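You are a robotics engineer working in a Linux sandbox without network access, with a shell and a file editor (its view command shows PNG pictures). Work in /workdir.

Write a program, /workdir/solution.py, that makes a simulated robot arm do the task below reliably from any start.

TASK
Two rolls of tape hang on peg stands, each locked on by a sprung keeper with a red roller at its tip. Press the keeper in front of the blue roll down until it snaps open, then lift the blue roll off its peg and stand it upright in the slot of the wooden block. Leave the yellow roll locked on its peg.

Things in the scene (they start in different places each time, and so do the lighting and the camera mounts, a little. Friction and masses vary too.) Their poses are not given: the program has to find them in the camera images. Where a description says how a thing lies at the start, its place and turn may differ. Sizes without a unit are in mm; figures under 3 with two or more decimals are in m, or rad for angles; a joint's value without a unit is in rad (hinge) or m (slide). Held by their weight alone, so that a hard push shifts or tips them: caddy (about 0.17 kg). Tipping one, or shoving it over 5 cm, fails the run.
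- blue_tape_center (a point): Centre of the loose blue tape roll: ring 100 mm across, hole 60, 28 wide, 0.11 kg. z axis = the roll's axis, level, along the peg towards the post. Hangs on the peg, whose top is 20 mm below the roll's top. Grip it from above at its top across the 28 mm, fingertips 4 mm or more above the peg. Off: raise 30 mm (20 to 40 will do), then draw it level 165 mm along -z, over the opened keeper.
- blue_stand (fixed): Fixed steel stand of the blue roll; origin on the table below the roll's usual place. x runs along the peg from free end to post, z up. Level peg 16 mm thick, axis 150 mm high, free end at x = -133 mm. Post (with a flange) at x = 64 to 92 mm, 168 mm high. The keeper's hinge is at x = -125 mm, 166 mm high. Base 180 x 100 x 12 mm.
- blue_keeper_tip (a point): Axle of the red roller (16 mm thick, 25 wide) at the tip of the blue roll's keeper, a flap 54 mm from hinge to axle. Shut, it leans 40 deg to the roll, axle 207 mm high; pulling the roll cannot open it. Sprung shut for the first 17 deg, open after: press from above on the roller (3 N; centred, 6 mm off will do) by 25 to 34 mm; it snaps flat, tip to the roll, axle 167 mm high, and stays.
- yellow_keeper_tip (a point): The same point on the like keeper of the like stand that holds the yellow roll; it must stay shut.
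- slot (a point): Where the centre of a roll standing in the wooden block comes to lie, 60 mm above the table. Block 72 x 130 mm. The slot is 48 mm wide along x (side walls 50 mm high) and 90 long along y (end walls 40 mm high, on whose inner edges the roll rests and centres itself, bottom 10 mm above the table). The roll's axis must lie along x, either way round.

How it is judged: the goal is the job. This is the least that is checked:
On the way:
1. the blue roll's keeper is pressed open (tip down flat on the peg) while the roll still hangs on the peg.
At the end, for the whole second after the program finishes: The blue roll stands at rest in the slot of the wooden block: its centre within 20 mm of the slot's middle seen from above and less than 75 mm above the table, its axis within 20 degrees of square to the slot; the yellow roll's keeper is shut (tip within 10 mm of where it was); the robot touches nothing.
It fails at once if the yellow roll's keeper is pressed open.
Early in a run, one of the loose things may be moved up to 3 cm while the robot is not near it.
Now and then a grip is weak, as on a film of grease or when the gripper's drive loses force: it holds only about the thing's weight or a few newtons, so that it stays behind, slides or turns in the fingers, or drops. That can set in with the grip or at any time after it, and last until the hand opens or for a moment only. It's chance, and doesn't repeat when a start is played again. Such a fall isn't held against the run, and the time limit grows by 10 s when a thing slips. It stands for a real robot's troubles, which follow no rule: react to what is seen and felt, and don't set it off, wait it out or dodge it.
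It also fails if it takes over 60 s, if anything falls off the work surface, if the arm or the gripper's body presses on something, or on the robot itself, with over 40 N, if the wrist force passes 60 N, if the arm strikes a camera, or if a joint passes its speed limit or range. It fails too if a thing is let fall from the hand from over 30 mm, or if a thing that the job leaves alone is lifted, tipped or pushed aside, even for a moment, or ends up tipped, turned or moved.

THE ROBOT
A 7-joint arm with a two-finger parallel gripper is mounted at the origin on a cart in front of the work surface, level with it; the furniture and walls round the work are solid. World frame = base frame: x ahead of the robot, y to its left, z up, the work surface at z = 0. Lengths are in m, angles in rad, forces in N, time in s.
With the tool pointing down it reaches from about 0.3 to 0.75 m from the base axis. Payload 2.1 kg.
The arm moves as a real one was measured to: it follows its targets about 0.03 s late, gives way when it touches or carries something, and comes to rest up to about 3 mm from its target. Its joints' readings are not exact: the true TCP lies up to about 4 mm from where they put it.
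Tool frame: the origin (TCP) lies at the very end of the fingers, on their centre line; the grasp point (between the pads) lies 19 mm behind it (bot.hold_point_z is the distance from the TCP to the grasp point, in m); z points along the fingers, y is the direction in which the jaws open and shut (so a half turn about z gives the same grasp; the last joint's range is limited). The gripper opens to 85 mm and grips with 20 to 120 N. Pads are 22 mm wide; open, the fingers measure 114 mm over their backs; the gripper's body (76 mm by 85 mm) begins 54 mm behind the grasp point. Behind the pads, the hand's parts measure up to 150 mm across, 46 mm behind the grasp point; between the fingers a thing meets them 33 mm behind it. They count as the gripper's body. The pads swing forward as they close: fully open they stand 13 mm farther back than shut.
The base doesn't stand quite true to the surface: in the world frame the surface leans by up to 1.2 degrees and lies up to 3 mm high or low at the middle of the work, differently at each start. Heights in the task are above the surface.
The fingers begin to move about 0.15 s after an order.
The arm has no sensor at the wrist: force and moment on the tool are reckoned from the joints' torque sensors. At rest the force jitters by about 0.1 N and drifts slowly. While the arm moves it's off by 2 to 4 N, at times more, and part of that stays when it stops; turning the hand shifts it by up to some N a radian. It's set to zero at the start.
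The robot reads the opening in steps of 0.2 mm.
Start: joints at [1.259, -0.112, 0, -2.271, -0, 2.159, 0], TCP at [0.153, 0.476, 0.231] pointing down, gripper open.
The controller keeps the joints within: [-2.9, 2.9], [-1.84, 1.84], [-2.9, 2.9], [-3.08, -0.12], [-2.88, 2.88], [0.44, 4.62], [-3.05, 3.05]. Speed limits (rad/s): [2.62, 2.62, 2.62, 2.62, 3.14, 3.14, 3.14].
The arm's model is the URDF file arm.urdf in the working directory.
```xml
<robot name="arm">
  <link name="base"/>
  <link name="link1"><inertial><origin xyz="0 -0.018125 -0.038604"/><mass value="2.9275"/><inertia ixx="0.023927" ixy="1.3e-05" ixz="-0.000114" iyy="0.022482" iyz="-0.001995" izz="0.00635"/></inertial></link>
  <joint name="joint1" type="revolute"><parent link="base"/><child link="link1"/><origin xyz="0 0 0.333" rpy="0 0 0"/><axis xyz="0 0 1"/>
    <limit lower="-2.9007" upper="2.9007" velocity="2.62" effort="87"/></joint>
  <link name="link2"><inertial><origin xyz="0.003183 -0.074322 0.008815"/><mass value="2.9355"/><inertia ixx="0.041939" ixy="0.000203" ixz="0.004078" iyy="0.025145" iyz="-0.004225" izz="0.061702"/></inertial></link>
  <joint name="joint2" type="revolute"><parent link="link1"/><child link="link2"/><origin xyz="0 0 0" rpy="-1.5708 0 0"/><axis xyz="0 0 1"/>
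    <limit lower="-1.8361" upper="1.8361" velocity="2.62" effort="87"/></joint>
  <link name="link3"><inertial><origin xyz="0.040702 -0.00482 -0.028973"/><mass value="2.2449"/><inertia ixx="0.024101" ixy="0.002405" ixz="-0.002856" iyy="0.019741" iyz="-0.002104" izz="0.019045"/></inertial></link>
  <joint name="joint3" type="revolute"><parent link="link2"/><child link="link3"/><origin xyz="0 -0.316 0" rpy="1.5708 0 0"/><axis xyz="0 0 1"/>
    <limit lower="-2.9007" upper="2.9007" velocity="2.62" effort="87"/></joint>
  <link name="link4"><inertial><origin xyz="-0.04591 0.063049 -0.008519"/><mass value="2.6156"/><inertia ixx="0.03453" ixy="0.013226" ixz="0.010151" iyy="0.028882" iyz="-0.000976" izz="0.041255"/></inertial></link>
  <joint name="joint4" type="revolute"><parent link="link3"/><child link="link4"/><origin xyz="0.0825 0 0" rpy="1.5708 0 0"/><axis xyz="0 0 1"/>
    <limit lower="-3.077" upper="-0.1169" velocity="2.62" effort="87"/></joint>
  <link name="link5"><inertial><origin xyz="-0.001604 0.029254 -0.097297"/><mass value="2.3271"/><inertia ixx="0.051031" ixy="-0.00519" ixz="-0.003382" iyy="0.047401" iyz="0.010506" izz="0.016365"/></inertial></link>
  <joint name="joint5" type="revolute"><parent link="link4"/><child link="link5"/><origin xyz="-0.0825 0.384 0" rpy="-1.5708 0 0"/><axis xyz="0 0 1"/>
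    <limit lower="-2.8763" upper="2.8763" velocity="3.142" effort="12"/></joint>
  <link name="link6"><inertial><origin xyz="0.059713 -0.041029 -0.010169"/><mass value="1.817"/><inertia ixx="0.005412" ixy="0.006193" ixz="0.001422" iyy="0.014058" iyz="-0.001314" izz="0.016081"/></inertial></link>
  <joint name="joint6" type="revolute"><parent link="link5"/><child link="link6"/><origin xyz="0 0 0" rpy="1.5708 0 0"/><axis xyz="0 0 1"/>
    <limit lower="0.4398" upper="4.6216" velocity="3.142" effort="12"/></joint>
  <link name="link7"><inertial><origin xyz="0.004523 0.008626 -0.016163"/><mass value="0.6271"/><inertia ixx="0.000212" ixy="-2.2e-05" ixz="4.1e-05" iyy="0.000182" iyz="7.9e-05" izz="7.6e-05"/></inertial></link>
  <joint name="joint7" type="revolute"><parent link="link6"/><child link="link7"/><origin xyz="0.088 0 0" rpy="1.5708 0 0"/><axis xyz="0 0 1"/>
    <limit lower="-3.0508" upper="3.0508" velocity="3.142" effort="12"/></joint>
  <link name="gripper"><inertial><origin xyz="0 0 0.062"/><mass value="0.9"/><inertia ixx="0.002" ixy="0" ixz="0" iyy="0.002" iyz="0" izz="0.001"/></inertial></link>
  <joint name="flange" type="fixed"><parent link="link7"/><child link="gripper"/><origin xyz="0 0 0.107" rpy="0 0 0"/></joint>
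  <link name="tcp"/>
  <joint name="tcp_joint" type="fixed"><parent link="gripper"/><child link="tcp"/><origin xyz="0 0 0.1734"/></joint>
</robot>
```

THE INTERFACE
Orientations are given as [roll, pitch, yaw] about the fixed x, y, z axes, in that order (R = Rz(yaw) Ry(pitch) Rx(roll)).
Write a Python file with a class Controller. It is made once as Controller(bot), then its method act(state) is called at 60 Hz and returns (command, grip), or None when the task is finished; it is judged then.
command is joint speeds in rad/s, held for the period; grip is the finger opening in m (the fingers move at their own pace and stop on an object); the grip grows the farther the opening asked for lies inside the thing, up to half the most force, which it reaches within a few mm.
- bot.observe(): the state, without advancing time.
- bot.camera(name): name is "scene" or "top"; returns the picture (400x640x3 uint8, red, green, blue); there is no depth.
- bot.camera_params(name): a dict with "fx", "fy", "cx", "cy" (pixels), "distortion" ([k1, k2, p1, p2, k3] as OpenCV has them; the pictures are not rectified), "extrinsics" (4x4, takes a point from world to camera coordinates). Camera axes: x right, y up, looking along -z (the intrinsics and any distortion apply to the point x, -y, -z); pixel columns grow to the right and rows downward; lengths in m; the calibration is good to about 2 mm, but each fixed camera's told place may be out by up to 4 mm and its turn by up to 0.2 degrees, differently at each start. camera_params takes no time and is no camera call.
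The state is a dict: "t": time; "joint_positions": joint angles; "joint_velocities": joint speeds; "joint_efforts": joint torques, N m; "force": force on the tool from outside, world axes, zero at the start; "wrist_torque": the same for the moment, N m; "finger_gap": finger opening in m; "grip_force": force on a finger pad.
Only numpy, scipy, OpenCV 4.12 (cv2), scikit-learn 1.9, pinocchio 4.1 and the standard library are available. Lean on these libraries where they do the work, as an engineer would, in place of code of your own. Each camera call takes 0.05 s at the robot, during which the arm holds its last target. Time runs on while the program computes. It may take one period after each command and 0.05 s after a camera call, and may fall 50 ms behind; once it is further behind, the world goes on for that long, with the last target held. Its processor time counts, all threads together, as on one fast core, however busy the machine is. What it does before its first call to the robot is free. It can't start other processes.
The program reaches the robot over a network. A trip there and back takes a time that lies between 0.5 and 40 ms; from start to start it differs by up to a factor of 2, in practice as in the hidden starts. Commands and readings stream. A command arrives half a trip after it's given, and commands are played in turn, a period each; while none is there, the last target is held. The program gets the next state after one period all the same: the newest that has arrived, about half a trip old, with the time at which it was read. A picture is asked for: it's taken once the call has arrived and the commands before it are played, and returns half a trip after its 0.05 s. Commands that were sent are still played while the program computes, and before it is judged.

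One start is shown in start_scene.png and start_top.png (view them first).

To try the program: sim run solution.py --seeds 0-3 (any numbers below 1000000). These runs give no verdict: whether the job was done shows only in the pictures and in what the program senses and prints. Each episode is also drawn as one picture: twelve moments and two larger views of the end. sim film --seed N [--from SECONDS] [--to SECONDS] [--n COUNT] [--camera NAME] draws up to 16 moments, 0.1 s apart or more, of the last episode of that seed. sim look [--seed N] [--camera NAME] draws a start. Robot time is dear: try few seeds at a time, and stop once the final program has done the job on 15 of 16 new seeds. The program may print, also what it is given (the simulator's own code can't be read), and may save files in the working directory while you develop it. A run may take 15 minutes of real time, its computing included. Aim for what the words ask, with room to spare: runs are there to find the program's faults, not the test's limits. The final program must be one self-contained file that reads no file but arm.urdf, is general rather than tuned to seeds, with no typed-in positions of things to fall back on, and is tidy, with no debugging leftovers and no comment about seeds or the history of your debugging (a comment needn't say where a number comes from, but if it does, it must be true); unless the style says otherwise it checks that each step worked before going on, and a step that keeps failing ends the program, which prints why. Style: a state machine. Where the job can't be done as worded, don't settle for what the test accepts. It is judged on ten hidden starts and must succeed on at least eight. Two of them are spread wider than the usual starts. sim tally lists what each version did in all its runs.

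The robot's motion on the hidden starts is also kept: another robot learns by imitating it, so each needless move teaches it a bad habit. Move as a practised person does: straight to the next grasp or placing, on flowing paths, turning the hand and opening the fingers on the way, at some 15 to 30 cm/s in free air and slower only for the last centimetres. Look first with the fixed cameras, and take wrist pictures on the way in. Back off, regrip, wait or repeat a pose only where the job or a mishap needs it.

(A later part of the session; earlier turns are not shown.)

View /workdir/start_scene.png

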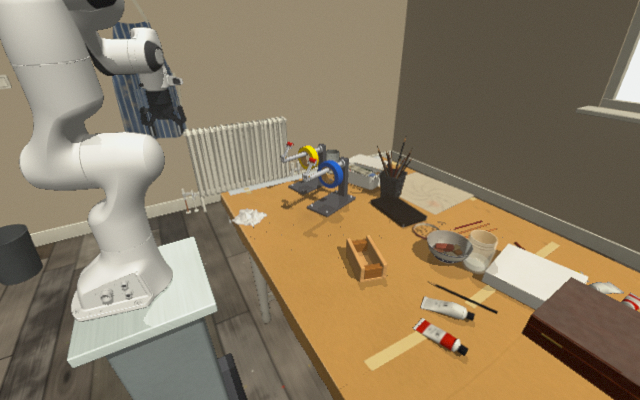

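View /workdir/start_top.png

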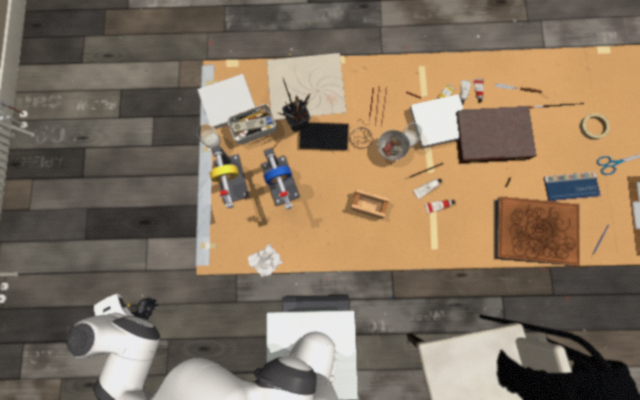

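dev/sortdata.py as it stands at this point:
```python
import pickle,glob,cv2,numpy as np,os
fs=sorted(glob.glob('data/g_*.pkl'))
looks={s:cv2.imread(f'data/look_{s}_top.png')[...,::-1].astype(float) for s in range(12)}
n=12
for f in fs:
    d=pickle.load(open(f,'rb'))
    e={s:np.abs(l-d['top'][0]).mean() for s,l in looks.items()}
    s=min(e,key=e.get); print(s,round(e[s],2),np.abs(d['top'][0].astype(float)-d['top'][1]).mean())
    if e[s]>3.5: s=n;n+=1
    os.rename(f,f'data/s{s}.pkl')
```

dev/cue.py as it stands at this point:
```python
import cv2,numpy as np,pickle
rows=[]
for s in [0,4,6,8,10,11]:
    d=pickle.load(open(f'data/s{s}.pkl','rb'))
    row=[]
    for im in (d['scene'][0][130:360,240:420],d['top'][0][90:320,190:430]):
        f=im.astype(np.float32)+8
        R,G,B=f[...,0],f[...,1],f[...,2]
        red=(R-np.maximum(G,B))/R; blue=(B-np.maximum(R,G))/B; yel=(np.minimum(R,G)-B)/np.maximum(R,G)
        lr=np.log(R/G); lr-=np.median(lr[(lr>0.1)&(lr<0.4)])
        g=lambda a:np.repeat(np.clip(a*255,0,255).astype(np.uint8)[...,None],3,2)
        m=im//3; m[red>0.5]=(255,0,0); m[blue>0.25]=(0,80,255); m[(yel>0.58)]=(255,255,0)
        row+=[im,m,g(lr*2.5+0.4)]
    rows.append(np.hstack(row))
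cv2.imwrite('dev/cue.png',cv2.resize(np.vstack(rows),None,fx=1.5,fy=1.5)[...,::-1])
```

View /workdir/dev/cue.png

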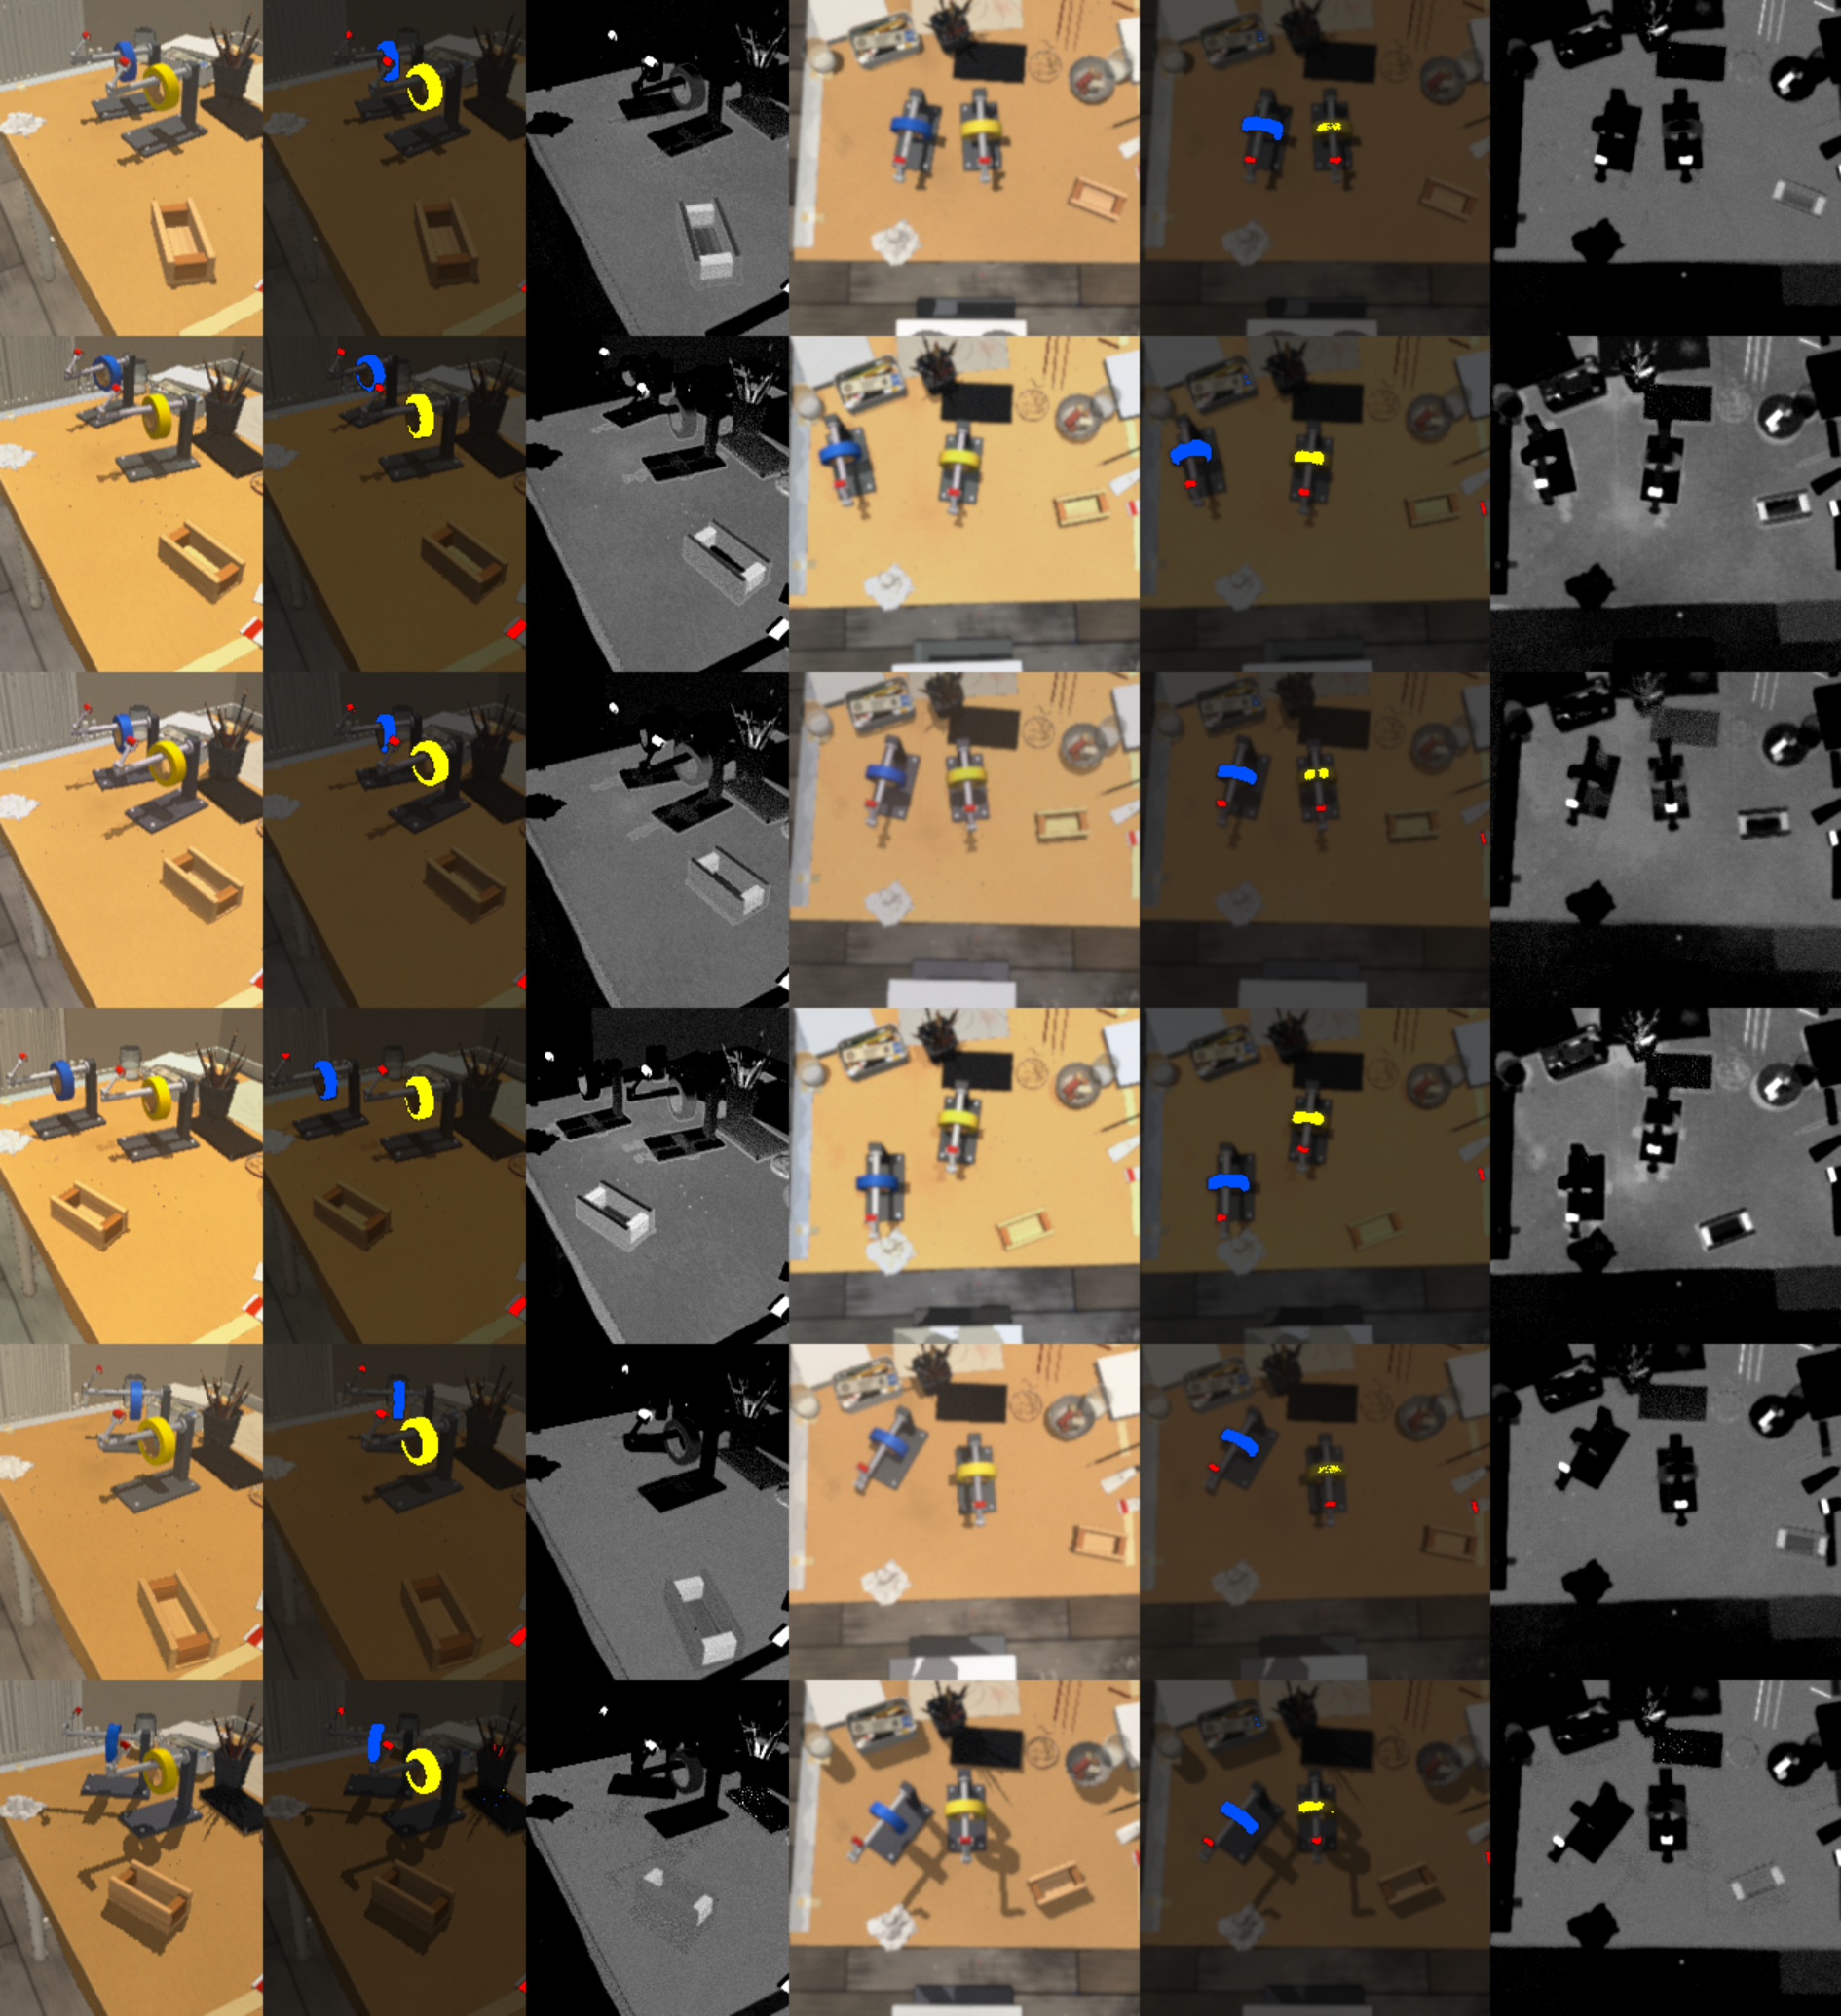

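```bash
cd /workdir; cat > dev/p_head.py <<'E'
"""Open the blue roll's keeper, draw the roll off its peg and stand it in the slot.

Poses come from fitting the known shapes to the two fixed cameras' pictures; heights
are then corrected by touch. A state machine drives the job, one method per state.
"""
from dataclasses import dataclass
from functools import cached_property
from itertools import product

import cv2
import numpy as np
import pinocchio as pin
from scipy.interpolate import CubicSpline
from scipy.ndimage import gaussian_filter1d, map_coordinates
from scipy.optimize import least_squares, minimize
from scipy.spatial.transform import Rotation

cv2.setNumThreads(1)

DT = 1 / 60
UP = np.array([0.0, 0.0, 1.0])

# Sizes of the things, in m; those of a stand and of the block in their own frames.
ROLL_RADIUS, HOLE_RADIUS, ROLL_WIDTH = 0.050, 0.030, 0.028
PEG_HEIGHT, PEG_RADIUS, PEG_END, FLANGE = 0.150, 0.008, -0.133, 0.064
HANG_HEIGHT = PEG_HEIGHT + PEG_RADIUS - HOLE_RADIUS
HINGE = np.array([-0.125, 0.0, 0.166])
KEEPER_LENGTH, ROLLER_RADIUS, ROLLER_WIDTH = 0.054, 0.008, 0.025
KEEPER_SHUT, KEEPER_OPEN = np.radians(40), np.radians(89)
SLOT_HEIGHT, END_WALL_HEIGHT = 0.060, 0.040
BLOCK_WALLS = np.array([[[-0.036, -0.065, 0], [-0.024, 0.065, 0.050]],
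                        [[0.024, -0.065, 0], [0.036, 0.065, 0.050]],
                        [[-0.024, -0.065, 0], [0.024, -0.045, 0.040]],
                        [[-0.024, 0.045, 0], [0.024, 0.065, 0.040]]])

# Standard deviations of a camera's sight line and of the table's height, in m.
CAMERA_ERROR, TABLE_ERROR = 0.0025, 0.003


def unit(v):
    return v / np.linalg.norm(v, axis=-1, keepdims=True)


def keeper_tip(lean):
    """The roller's axle in the stand's frame, the keeper leaning `lean` from upright."""
    return HINGE + KEEPER_LENGTH * np.array([np.sin(lean), 0.0, np.cos(lean)])


@dataclass
class Frame:
    """A frame standing on the table."""
    origin: np.ndarray
    yaw: float

    @cached_property
    def rotation(self):
        return pin.rpy.rpyToMatrix(0.0, 0.0, float(self.yaw))

    @property
    def x(self):
        return self.rotation[:, 0]

    def world(self, points):
        return np.asarray(points) @ self.rotation.T + self.origin

    def local(self, points):
        return (np.asarray(points) - self.origin) @ self.rotation


@dataclass
class Roll:
    centre: np.ndarray
    axis: np.ndarray


E
cat > dev/p_vision.py <<'E'
# ---------------------------------------------------------------- seeing

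SUPPORT_ANGLES = np.linspace(0, 2 * np.pi, 24, endpoint=False)
SUPPORT_DIRECTIONS = np.array([np.cos(SUPPORT_ANGLES), np.sin(SUPPORT_ANGLES)])
RIM_ANGLES = np.linspace(0, 2 * np.pi, 48, endpoint=False)
RIM = np.column_stack([np.cos(RIM_ANGLES), np.sin(RIM_ANGLES)])


@dataclass
class Blob:
    centre: np.ndarray
    area: int
    pixels: np.ndarray


class View:
    """One picture with its calibration."""

    def __init__(self, image, params):
        self.rgb = image.astype(np.float32) + 8
        self.focal = np.array([params["fx"], params["fy"]])
        self.principal = np.array([params["cx"], params["cy"]])
        self.matrix = np.array([[params["fx"], 0, params["cx"]], [0, params["fy"], params["cy"]], [0, 0, 1]])
        self.distortion = np.asarray(params["distortion"], float)
        pose = np.diag([1.0, -1.0, -1.0]) @ np.asarray(params["extrinsics"])[:3]
        self.rotation, self.translation = pose[:, :3], pose[:, 3]
        self.position = -self.rotation.T @ self.translation

    def project(self, points):
        """World points to pixels; cv2.projectPoints, with its Jacobian, is too slow for the fits."""
        p = points @ self.rotation.T + self.translation
        x, y = p[..., 0] / p[..., 2], p[..., 1] / p[..., 2]
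        k1, k2, p1, p2, k3 = self.distortion
        r2 = x * x + y * y
        gain = 1 + r2 * (k1 + r2 * (k2 + r2 * k3)) + 2 * (p1 * y + p2 * x)
        return np.stack([x * gain + p2 * r2, y * gain + p1 * r2], -1) * self.focal + self.principal

    def ray(self, pixel):
        xy = cv2.undistortPoints(np.array([[pixel]], float), self.matrix, self.distortion).ravel()
        return unit(np.append(xy, 1.0) @ self.rotation)

    def at_height(self, pixel, z):
        ray = self.ray(pixel)
        return self.position + ray * (z - self.position[2]) / ray[2]

    def scale(self, point):
        """Pixels per m at a point."""
        return self.focal[0] / (self.rotation[2] @ point + self.translation[2])

    @cached_property
    def colours(self):
        """For each colour a map that is positive where the picture shows it."""
        r, g, b = cv2.split(self.rgb)
        return {"blue": b - 1.3 * np.maximum(r, g) - 6,
                "red": r - 1.9 * np.maximum(g, b) - 12,
                "yellow": np.minimum(g - 1.7 * b - 12, 3 * (g - 0.83 * r))}

    def blobs(self, colour, least):
        """Patches of one colour with at least `least` pixels, the largest first."""
        mask = (self.colours[colour] > 0).astype(np.uint8)
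        _, labels, stats, centres = cv2.connectedComponentsWithStats(mask)
        found = []
        for i in np.flatnonzero(stats[1:, 4] >= least) + 1:
            u, v, w, h, area = stats[i]
            pixels = np.argwhere(labels[v:v + h, u:u + w] == i)[:, ::-1] + [u, v]
            found.append(Blob(centres[i], area, pixels))
        return sorted(found, key=lambda blob: -blob.area)

    def outline(self, colour, point, radius):
        """How far a colour reaches, in each direction of the picture, round a world point."""
        centre, reach = self.project(point), radius * self.scale(point)
        half, zoom = int(reach) + 2, 4
        patch = cv2.getRectSubPix(self.colours[colour], (2 * half + 1,) * 2, tuple(np.round(centre)))
        mask = cv2.resize(patch, None, fx=zoom, fy=zoom) > 0
        _, labels, stats, _ = cv2.connectedComponentsWithStats(mask.astype(np.uint8))
        solid = stats[:, 4] >= max(1.5 * zoom ** 2, 0.08 * stats[1:, 4].max(initial=0))
        pixels = (np.argwhere(mask & solid[labels])[:, ::-1] + 0.5) / zoom - 0.5 - half + np.round(centre)
        pixels = pixels[np.linalg.norm(pixels - centre, axis=1) < reach]
        return (pixels @ SUPPORT_DIRECTIONS).max(0) if len(pixels) else None

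    def cylinder_outline(self, centre, axis, radius, width):
        """What `outline` gives for a cylinder in full view."""
        first = unit(np.array([-axis[1], axis[0], 0.0]) if abs(axis[2]) < 0.9 else np.array([axis[2], 0.0, -axis[0]]))
        rim = centre + radius * RIM @ np.array([first, pin.skew(axis) @ first])
        points = np.vstack([rim + axis * width / 2, rim - axis * width / 2])
        return (self.project(points) @ SUPPORT_DIRECTIONS).max(0)

    @cached_property
    def redness(self):
        """log(R/G) above that of the table, which shadows hardly change."""
        ratio = np.log(self.rgb[..., 0] / self.rgb[..., 1])
        sample = self.rgb[::4, ::4]
        return ratio - np.median(ratio[::4, ::4][sample[..., 0] > 1.4 * sample[..., 2]])


def outline_misfit(seen, model):
    """Residuals in pixels that level off sooner where less is seen, as a part may be hidden."""
    error = seen - model
    return 2 * error / np.sqrt(1 + (error / np.where(error < 0, 0.7, 2.0)) ** 2)


def triangulate(views, rays, height=None):
    """The point nearest to one ray from each view and, if given, to an expected height."""
    rows = [np.eye(3) - np.outer(ray, ray) for ray in rays]
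    values = [row @ view.position for row, view in zip(rows, views)]
    if height is not None:
        rows.append(UP[None] * CAMERA_ERROR / TABLE_ERROR)
        values.append([height * CAMERA_ERROR / TABLE_ERROR])
    return np.linalg.lstsq(np.vstack(rows), np.concatenate(values), rcond=None)[0]


def guess_stand(top, colour):
    """Rough stand frame and roll centre from a roll and the shut roller in line with its axis."""
    rollers = [top.at_height(blob.centre, keeper_tip(KEEPER_SHUT)[2]) for blob in top.blobs("red", 6)]
    for blob in top.blobs(colour, 60):
        centre = top.at_height(blob.centre, PEG_HEIGHT)
        along = np.linalg.eigh(np.cov(blob.pixels.T))[1][:, 1]
        across = unit(top.at_height(blob.centre + along, PEG_HEIGHT) - centre)
        matches = [(abs((centre - tip) @ across), tip) for tip in rollers
                   if 0.04 < np.linalg.norm((centre - tip)[:2]) < 0.15]
        aside, tip = min(matches, key=lambda match: match[0], default=(np.inf, None))
        if aside < 0.04:
            turned = Frame(np.zeros(3), np.arctan2(*(centre - tip)[1::-1]))
            return Frame(tip - turned.world(keeper_tip(KEEPER_SHUT)), turned.yaw), centre
    return None


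def find_stand(views, colour):
    """A stand's frame and its roll's place along the peg, or None."""
    guess = guess_stand(views[0], colour)
    if guess is None:
        return None
    rough, centre = guess
    tip, along = keeper_tip(KEEPER_SHUT), rough.local(centre)[0]
    seen = [(view.outline(colour, rough.world([along, 0, HANG_HEIGHT]), 0.07),
             view.outline("red", rough.world(tip), 0.026)) for view in views]

    def residuals(p):
        stand = Frame(p[:3], p[3])
        shifts, swells = p[5:9].reshape(2, 2), p[9:].reshape(2, 2)
        parts = [(stand.world([p[4], 0, HANG_HEIGHT]), stand.x, ROLL_RADIUS, ROLL_WIDTH),
                 (stand.world(tip), stand.rotation[:, 1], ROLLER_RADIUS, ROLLER_WIDTH)]
        out = [p[2:3] / TABLE_ERROR, p[9:] / 0.3]
        for view, outlines, shift, swell in zip(views, seen, shifts, swells):
            out.append(shift / (CAMERA_ERROR * view.scale(centre)))
            out += [outline_misfit(outline, view.cylinder_outline(*part) + shift @ SUPPORT_DIRECTIONS + extra)
                    for outline, part, extra in zip(outlines, parts, swell) if outline is not None]
        return np.concatenate(out)

    start = np.r_[rough.origin, rough.yaw, along, np.zeros(8)]
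    scales = np.r_[0.003, 0.003, 0.003, 0.03, 0.003, np.ones(8)]
    fit = least_squares(residuals, start, x_scale=scales, ftol=1e-3, max_nfev=15)
    DBG['stand'] = fit
    return Frame(fit.x[:3], fit.x[3]), fit.x[4]


def guess_block(views):
    """Rough frame of the block, from its two red-brown end walls, anywhere within reach."""
    step = 0.005
    grid = np.stack(np.meshgrid(np.arange(0.1, 0.85, step), np.arange(-0.75, 0.75, step), [END_WALL_HEIGHT]), -1)[:, :, 0]
    maps = [cv2.remap(view.redness, view.project(grid).astype(np.float32), None, cv2.INTER_LINEAR) for view in views]
    wall = np.clip(np.minimum(*maps), 0, 0.12)
    foreign = (np.abs(maps[0] - 0.07) > 0.27).astype(np.float32)
    x, y = np.meshgrid(*[np.arange(-16, 17) * step] * 2)
    best = (0.0, None)
    for yaw in np.radians(np.arange(-90, 90, 6)):
        u, v = x * np.cos(yaw) + y * np.sin(yaw), y * np.cos(yaw) - x * np.sin(yaw)

        def mean(image, region):
            return cv2.filter2D(image, -1, region.astype(np.float32) / region.sum())

        ends = [mean(wall, (abs(u) < 0.024) & (abs(v - side) < 0.010)) for side in (-0.055, 0.055)]
        inside = (abs(u) < 0.036) & (abs(v) < 0.040)
        score = np.sqrt(np.maximum(ends[0] * ends[1], 0)) - mean(wall + 0.2 * foreign, inside)
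        cell = np.unravel_index(score.argmax(), score.shape)
        if score[cell] > best[0]:
            best = (score[cell], Frame(grid[cell] * [1, 1, 0], yaw))
    DBG['guess'] = best
    return best[1] if best[0] > 0.025 else None


def block_edges(eye):
    """Points and directions of the block's edges that can be seen from `eye`, in its frame."""
    points, directions = [], []
    for (low, high), axis, sides in product(BLOCK_WALLS, range(3), product((0, 1), repeat=2)):
        steps = np.arange(low[axis] + 0.004, high[axis] - 0.003, 0.004)
        edge = np.tile(np.where(np.insert(sides, axis, 0), high, low), (len(steps), 1))
        edge[:, axis] = steps
        points.append(edge)
        directions.append(np.tile(np.eye(3)[axis], (len(steps), 1)))
    points, directions = np.vstack(points), np.vstack(directions)
    crossings = (BLOCK_WALLS[:, :, None] - points) / unit(eye - points)
    enter, leave = crossings.min(1).max(-1), crossings.max(1).min(-1)
    visible = ~(leave > np.maximum(enter, 0) + 0.001).any(0) & (points[:, 2] > 0.012)
    return points[visible], directions[visible]


def fit_block(view, rough):
    """Slide and turn the block's model on the table until its edges lie on the picture's."""
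    points, directions = block_edges(rough.local(view.position))
    pixels = view.project(rough.world(points))
    normals = unit(view.project(rough.world(points + 0.001 * directions)) - pixels)[:, ::-1] * [1, -1]
    corner = np.maximum(pixels.min(0).astype(int) - 12, 0)
    end = pixels.max(0).astype(int) + 13
    crop = np.s_[corner[1]:end[1], corner[0]:end[0]]
    channels = np.dstack([np.log(view.rgb[crop][..., 1]), 4 * view.redness[crop]])
    channels = cv2.GaussianBlur(channels, None, 0.6)
    slopes = np.dstack([cv2.Scharr(channels, -1, *order, scale=1 / 32) for order in ((1, 0), (0, 1))])
    zoom = 4
    slopes = cv2.resize(slopes, None, fx=zoom, fy=zoom, interpolation=cv2.INTER_CUBIC)

    def placed(p):
        return Frame(rough.origin + [0.001 * p[0], 0.001 * p[1], 0], rough.yaw + 0.02 * p[2])

    def weakness(p):
        at = (view.project(placed(p).world(points)) - corner + 0.5) * zoom - 0.5
        slope = cv2.remap(slopes, at[None].astype(np.float32), None, cv2.INTER_LINEAR)[0]
        across = slope[:, :2] * normals[:, :1] + slope[:, 2:] * normals[:, 1:]
        return -np.tanh(np.linalg.norm(across, axis=1) / 0.3).mean()

    start = min(product((-6, -3, 0, 3, 6), (-6, -3, 0, 3, 6), (-3, 0, 3)), key=weakness)
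    simplex = np.array(start) + np.vstack([np.zeros(3), 1.5 * np.eye(3)])
    fit = minimize(weakness, start, method="Nelder-Mead", options={"initial_simplex": simplex, "xatol": 0.15})
    return placed(fit.x), -fit.fun


def find_block(views):
    """The block's frame, or None."""
    rough = guess_block(views)
    if rough is None:
        return None
    fits = [fit_block(view, rough) for view in views]
    DBG['block'] = fits
    rays = [unit(frame.world(END_WALL_HEIGHT * UP) - view.position) for (frame, _), view in zip(fits, views)]
    centre = triangulate(views, rays, END_WALL_HEIGHT)
    return Frame(centre - END_WALL_HEIGHT * UP, np.mean([frame.yaw for frame, _ in fits]))


E
cat > dev/tv.py <<'E'
import pickle,time,sys
DBG={}
exec(open('dev/p_head.py').read()+open('dev/p_vision.py').read())
np.set_printoptions(precision=2,suppress=True,linewidth=200)
tiles=[]
def crop(v,c,half,pts,z):
    u=np.round(v.project(c)).astype(int); im=cv2.getRectSubPix((v.rgb-8).astype(np.uint8),(2*half+1,)*2,(float(u[0]),float(u[1])))
    im=cv2.resize(im,(320,320),interpolation=cv2.INTER_CUBIC); z=320/(2*half+1)
    for p in (pts-u+half+.5)*z-.5: cv2.circle(im,tuple(np.round(p).astype(int).tolist()),1,(0,255,0),-1)
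    return im
for s in range(24):
    d=pickle.load(open(f'data/s{s}.pkl','rb'))
    t=time.process_time()
    V=[View(d[c][0],d[c+'_p']) for c in('top','scene')]
    y=find_stand(V,'yellow'); t1=time.process_time()
    st,al=find_stand(V,'blue'); t2=time.process_time()
    b=find_block(V); t3=time.process_time()
    f=DBG['stand']; (a,qa),(c,qc)=DBG['block']
    print(s,'st',st.origin*1e3,'%.1f s=%.1f cost %.1f'%(np.degrees(st.yaw),al*1e3,f.cost),f.x[5:],'| Y',y and (y[0].origin*1e3).round(),y and '%.0f %.0f'%(np.degrees(y[0].yaw),y[1]*1e3))
    print('      blk',b.origin*1e3,'%.1f'%np.degrees(b.yaw),'d',(a.origin-c.origin)[:2]*1e3,'dyaw %.1f q %.2f %.2f g %.3f'%(np.degrees(a.yaw-c.yaw),qa,qc,DBG['guess'][0]),'t %.3f %.3f %.3f'%(t1-t,t2-t1,t3-t2))
    row=[]
    for i,v in enumerate(V):
        P=[[al+w,.05*c_,HANG_HEIGHT+.05*s_] for w in(-.014,.014) for c_,s_ in RIM[::2]]+[[x,0,.15] for x in np.linspace(-.133,.064,12)]+[keeper_tip(KEEPER_SHUT)]+[[x,y_,.012] for x in np.linspace(-.08,.1,10) for y_ in(-.05,.05)]
        row.append(crop(v,st.world([-.02,0,.11]),42,v.project(st.world(P))+f.x[5+2*i:7+2*i],4))
    for v,(fr,_) in zip(V,DBG['block']):
        row.append(crop(v,fr.world([0,0,.03]),int(.1*v.scale(fr.origin)),v.project(fr.world(block_edges(fr.local(v.position))[0][::2])),4))
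    tiles.append(np.hstack(row))
for k in range(4): cv2.imwrite(f'dev/fit{k}.png',np.vstack(tiles[k*6:k*6+6])[...,::-1])
E
OMP_NUM_THREADS=1 python3 dev/tv.py
```

View /workdir/dev/fit0.png

```text
0 st [605.38 120.66   4.05] -10.4 s=3.5 cost 35.8 [ 0.84 -0.1  -0.57 -1.26 -0.48 -0.9  -0.68 -0.53] | Y [606. -46.   3.] 4 -3
      blk [ 446.55 -336.     -1.19] -22.5 d [-5.56  6.04] dyaw 0.0 q 0.37 0.54 g 0.083 t 0.044 0.025 0.215
1 st [ 561.09 -108.96   -0.05] 21.5 s=-5.7 cost 29.0 [-0.23  0.65  0.76  0.19  0.1  -0.69 -0.32 -0.52] | Y [590. 269.  -1.] 7 1
      blk [ 366.73 -311.15   -1.51] 11.6 d [-3.34  5.67] dyaw 1.3 q 0.42 0.58 g 0.097 t 0.036 0.040 0.221
2 st [562.36 316.2    2.64] -3.6 s=3.2 cost 40.2 [ 0.75 -0.81 -0.97 -0.74 -0.79 -0.65 -0.49 -0.73] | Y [627.  -1.   0.] 1 4
      blk [ 432.55 -211.36   -2.41] -4.1 d [5.96 6.1 ] dyaw -4.6 q 0.38 0.47 g 0.079 t 0.042 0.032 0.217
3 st [596.61  87.74  -1.42] 15.9 s=0.0 cost 32.1 [ 0.24 -0.11 -0.22 -0.16 -0.14 -0.69 -0.25 -0.45] | Y [548. 233.   0.] -18 1
      blk [ 390.71 -174.32   -2.05] -22.7 d [5.18 5.32] dyaw -0.4 q 0.41 0.70 g 0.046 t 0.037 0.032 0.229
4 st [649.82 262.87   1.99] 9.8 s=1.1 cost 38.5 [ 0.56 -0.33 -0.53 -0.49 -0.59 -0.83 -0.51 -0.71] | Y [624. -23.   2.] -11 1
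      blk [ 519.63 -323.44    1.39] 9.5 d [-5.21 -2.17] dyaw 0.5 q 0.49 0.61 g 0.082 t 0.026 0.036 0.203
5 st [522.75  18.73   0.63] -11.2 s=4.1 cost 31.1 [ 0.47  0.12 -0.18 -0.56 -0.69 -0.75 -0.78 -0.55] | Y [596. 200.   3.] -27 3
      blk [ 408.85 -322.27   -1.82] 2.4 d [-0.38  5.84] dyaw 1.2 q 0.63 0.74 g 0.073 t 0.030 0.038 0.204
6 st [646.07 163.37   2.66] -16.6 s=-1.8 cost 46.5 [ 0.44 -0.11 -0.36 -0.62 -0.2  -0.81 -0.13 -0.43] | Y [643. -35.   2.] 2 -0
      blk [ 553.7  -273.41    1.08] 6.2 d [-1.34 -3.01] dyaw 1.6 q 0.50 0.57 g 0.079 t 0.034 0.025 0.203
7 st [524.33 -49.22  -1.6 ] 7.1 s=3.8 cost 41.4 [ 0.45  0.09 -0.2  -0.48 -0.4  -0.72 -0.55 -0.41] | Y [621. 219.   3.] 18 1
      blk [ 423.09 -295.62   -3.15] -13.5 d [-1.56 10.84] dyaw 0.3 q 0.41 0.60 g 0.063 t 0.040 0.035 0.225
8 st [495.38 176.67  -0.22] -3.5 s=0.7 cost 44.6 [ 0.16  0.2   0.13 -0.22 -0.32 -1.01 -0.39 -0.56] | Y [643. -21.   2.] -13 -2
      blk [ 385.6  -177.56    1.02] 18.8 d [-2.38 -2.59] dyaw 1.3 q 0.52 0.64 g 0.096 t 0.032 0.039 0.221
9 st [651.67 108.01  -0.32] -3.4 s=-0.1 cost 39.8 [ 0.84 -1.11 -1.47 -0.02 -0.68 -0.74 -0.14 -0.72] | Y [615. 235.   1.] -9 0
      blk [ 475.34 -282.57   -0.7 ] -10.2 d [ 6.49 -0.29] dyaw 0.6 q 0.48 0.62 g 0.090 t 0.046 0.063 0.228
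10 st [671.72 137.98   2.76] -34.9 s=2.6 cost 45.1 [ 0.29  0.08 -0.12 -0.77 -0.16 -1.14 -0.29 -0.49] | Y [596. -69.   2.] 4 1
      blk [ 425.39 -385.4     0.66] -12.4 d [-0.79 -1.75] dyaw 1.5 q 0.38 0.45 g 0.080 t 0.045 0.032 0.213
11 st [584.74 166.37  -2.25] -35.0 s=0.2 cost 37.3 [ 0.19  0.22  0.04  0.02 -0.84 -0.7  -0.59 -0.87] | Y [606. -16.  -2.] 2 0
      blk [ 445.73 -244.99   -0.83] 22.1 d [0.83 2.36] dyaw 0.5 q 0.40 0.52 g 0.063 t 0.035 0.039 0.227
12 st [ 537.78 -124.18   -1.96] -4.6 s=6.3 cost 45.5 [ 0.35  0.14  0.03 -0.03 -0.63 -0.92 -0.83 -0.32] | Y [634. 292.   0.] -17 1
      blk [ 428.43 -334.83   -2.31] 7.9 d [0.61 6.91] dyaw 0.5 q 0.37 0.62 g 0.078 t 0.036 0.030 0.216
13 st [594.44 -79.72   0.87] -18.7 s=2.5 cost 36.6 [ 0.95 -0.43 -1.05 -0.54 -0.63 -0.93 -0.49 -0.41] | Y [641. 213.   2.] -30 1
      blk [ 425.97 -264.77   -1.44] -11.7 d [5.6  2.63] dyaw 0.7 q 0.33 0.59 g 0.078 t 0.033 0.031 0.211
14 st [612.08 -48.68   0.31] -3.9 s=2.9 cost 33.9 [ 0.46  0.13 -0.14 -0.52 -0.34 -0.88 -0.73 -0.72] | Y [642. 233.  -0.] -14 -1
      blk [ 563.32 -224.32   -1.32] -2.0 d [-1.24  4.94] dyaw -0.0 q 0.39 0.44 g 0.082 t 0.033 0.034 0.220
15 st [654.34 184.55   1.14] -7.8 s=3.2 cost 45.4 [ 0.12  0.2   0.09 -0.41 -0.27 -0.33  0.02 -0.63] | Y [602. -70.  -0.] -20 3
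      blk [ 404.86 -248.25   -5.8 ] -5.8 d [ 1.36 18.45] dyaw -4.7 q 0.44 0.45 g 0.044 t 0.052 0.025 0.222
16 st [604.01 284.76   4.22] -5.2 s=-1.3 cost 38.7 [ 0.59  0.2  -0.12 -1.17 -0.37 -0.98 -0.46 -0.7 ] | Y [583. -30.   2.] -1 1
      blk [ 530.33 -298.94   -1.28] -15.6 d [-2.14  5.16] dyaw 0.8 q 0.39 0.59 g 0.059 t 0.032 0.038 0.229
17 st [555.93 -66.01   3.2 ] -0.2 s=2.8 cost 35.4 [ 0.53  0.17 -0.1  -0.87 -0.47 -0.65 -0.68 -0.42] | Y [594. 188.   2.] 11 1
      blk [ 455.11 -241.51    3.23] 21.2 d [-3.63 -9.22] dyaw 1.2 q 0.51 0.68 g 0.079 t 0.031 0.035 0.217
18 st [619.87  72.92   0.97] -8.8 s=1.6 cost 33.4 [ 0.31  0.28  0.11 -0.68 -0.39 -0.9  -0.34 -0.8 ] | Y [629. 212.   1.] -17 5
      blk [ 665.64 -741.28    3.06] 2.2 d [-16.85   5.77] dyaw -4.9 q 0.35 0.15 g 0.041 t 0.045 0.031 0.214
19 st [ 619.07 -102.6    -2.1 ] -35.1 s=4.5 cost 37.5 [ 0.75 -0.43 -0.82  0.13 -1.15 -0.91 -0.77 -0.33] | Y None None
      blk [ 672.53 -732.24   -0.07] 2.2 d [-3.92  4.58] dyaw 5.1 q 0.29 0.21 g 0.032 t 0.005 0.060 0.222
20 st [563.08  41.67   0.41] -10.0 s=2.0 cost 31.5 [ 0.67 -0.03 -0.42 -0.52 -0.46 -0.87 -0.29 -0.67] | Y [614. 236.   0.] 17 -2
      blk [ 352.92 -343.31    2.29] -1.7 d [-1.41 -6.51] dyaw 0.1 q 0.35 0.47 g 0.089 t 0.043 0.035 0.206
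21 st [625.84 161.41   2.36] -7.6 s=1.5 cost 44.5 [ 0.69 -0.3  -0.57 -0.77 -0.45 -1.02 -0.37 -0.51] | Y [596. -13.   3.] -3 -4
      blk [ 453.97 -185.94    1.74] -2.4 d [-0.12 -5.65] dyaw 0.6 q 0.38 0.69 g 0.103 t 0.036 0.031 0.190
22 st [624.8   82.37  -1.76] 12.0 s=1.4 cost 36.4 [ 0.52 -0.42 -0.7   0.17 -0.53 -0.9  -0.59 -0.78] | Y [632. 228.  -2.] 13 -1
      blk [ 487.38 -327.58   -0.79] -4.8 d [4.5  0.44] dyaw 1.5 q 0.52 0.56 g 0.101 t 0.052 0.030 0.189
23 st [636.89 124.81   2.07] -10.8 s=3.0 cost 34.5 [ 0.81 -0.49 -0.8  -0.84 -0.75 -0.91 -0.7  -0.85] | Y [618. -40.   3.] -6 2
      blk [ 556.27 -215.89    2.15] -22.3 d [-0.24 -7.21] dyaw -0.2 q 0.44 0.56 g 0.067 t 0.043 0.032 0.196
```

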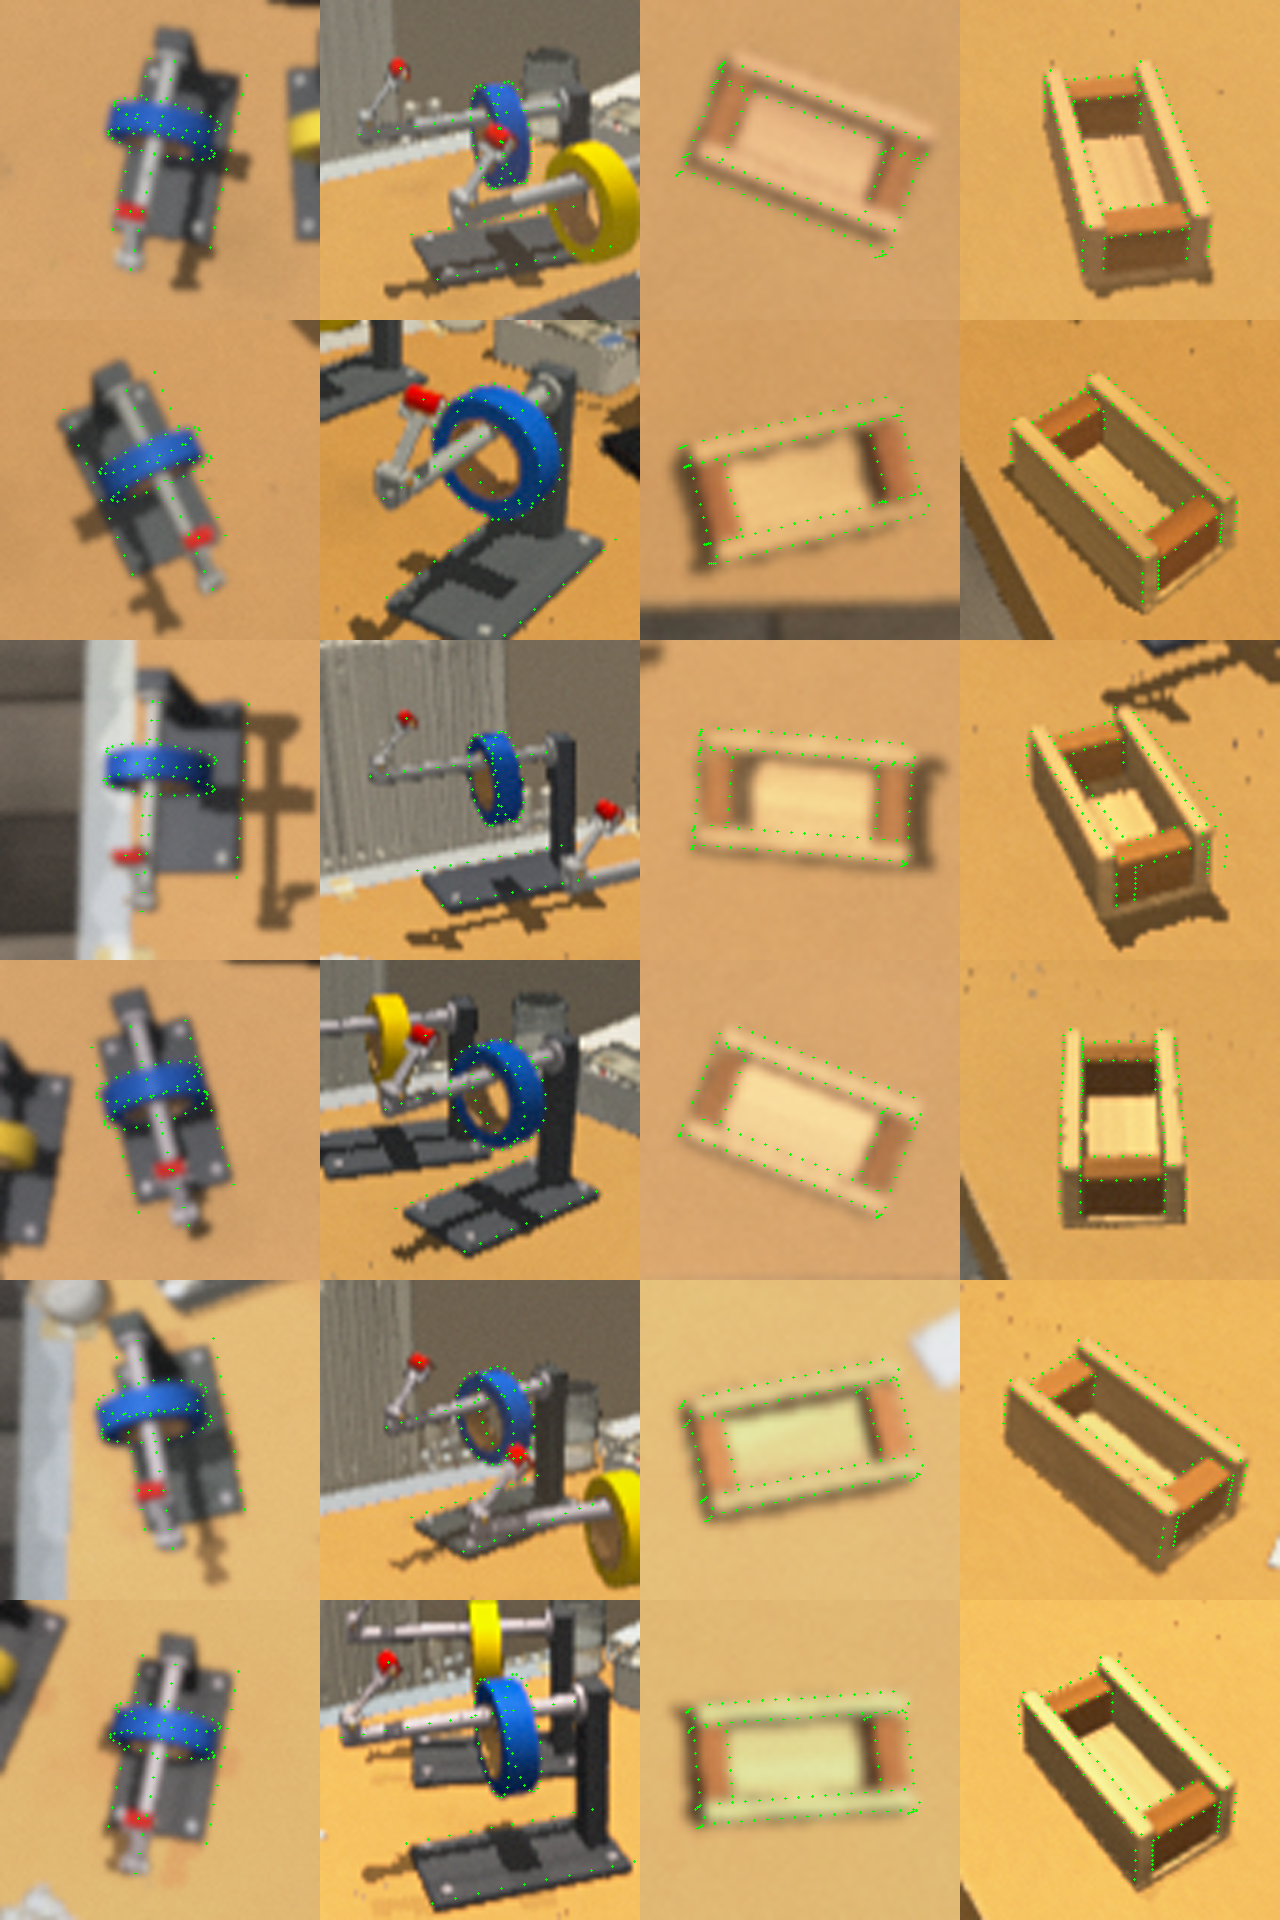

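```bash
cd /workdir; sed -i 's/\[0,4,6,8,10,11\]/[15,18,19,3]/' dev/cue.py; python3 dev/cue.py
```

View /workdir/dev/cue.png

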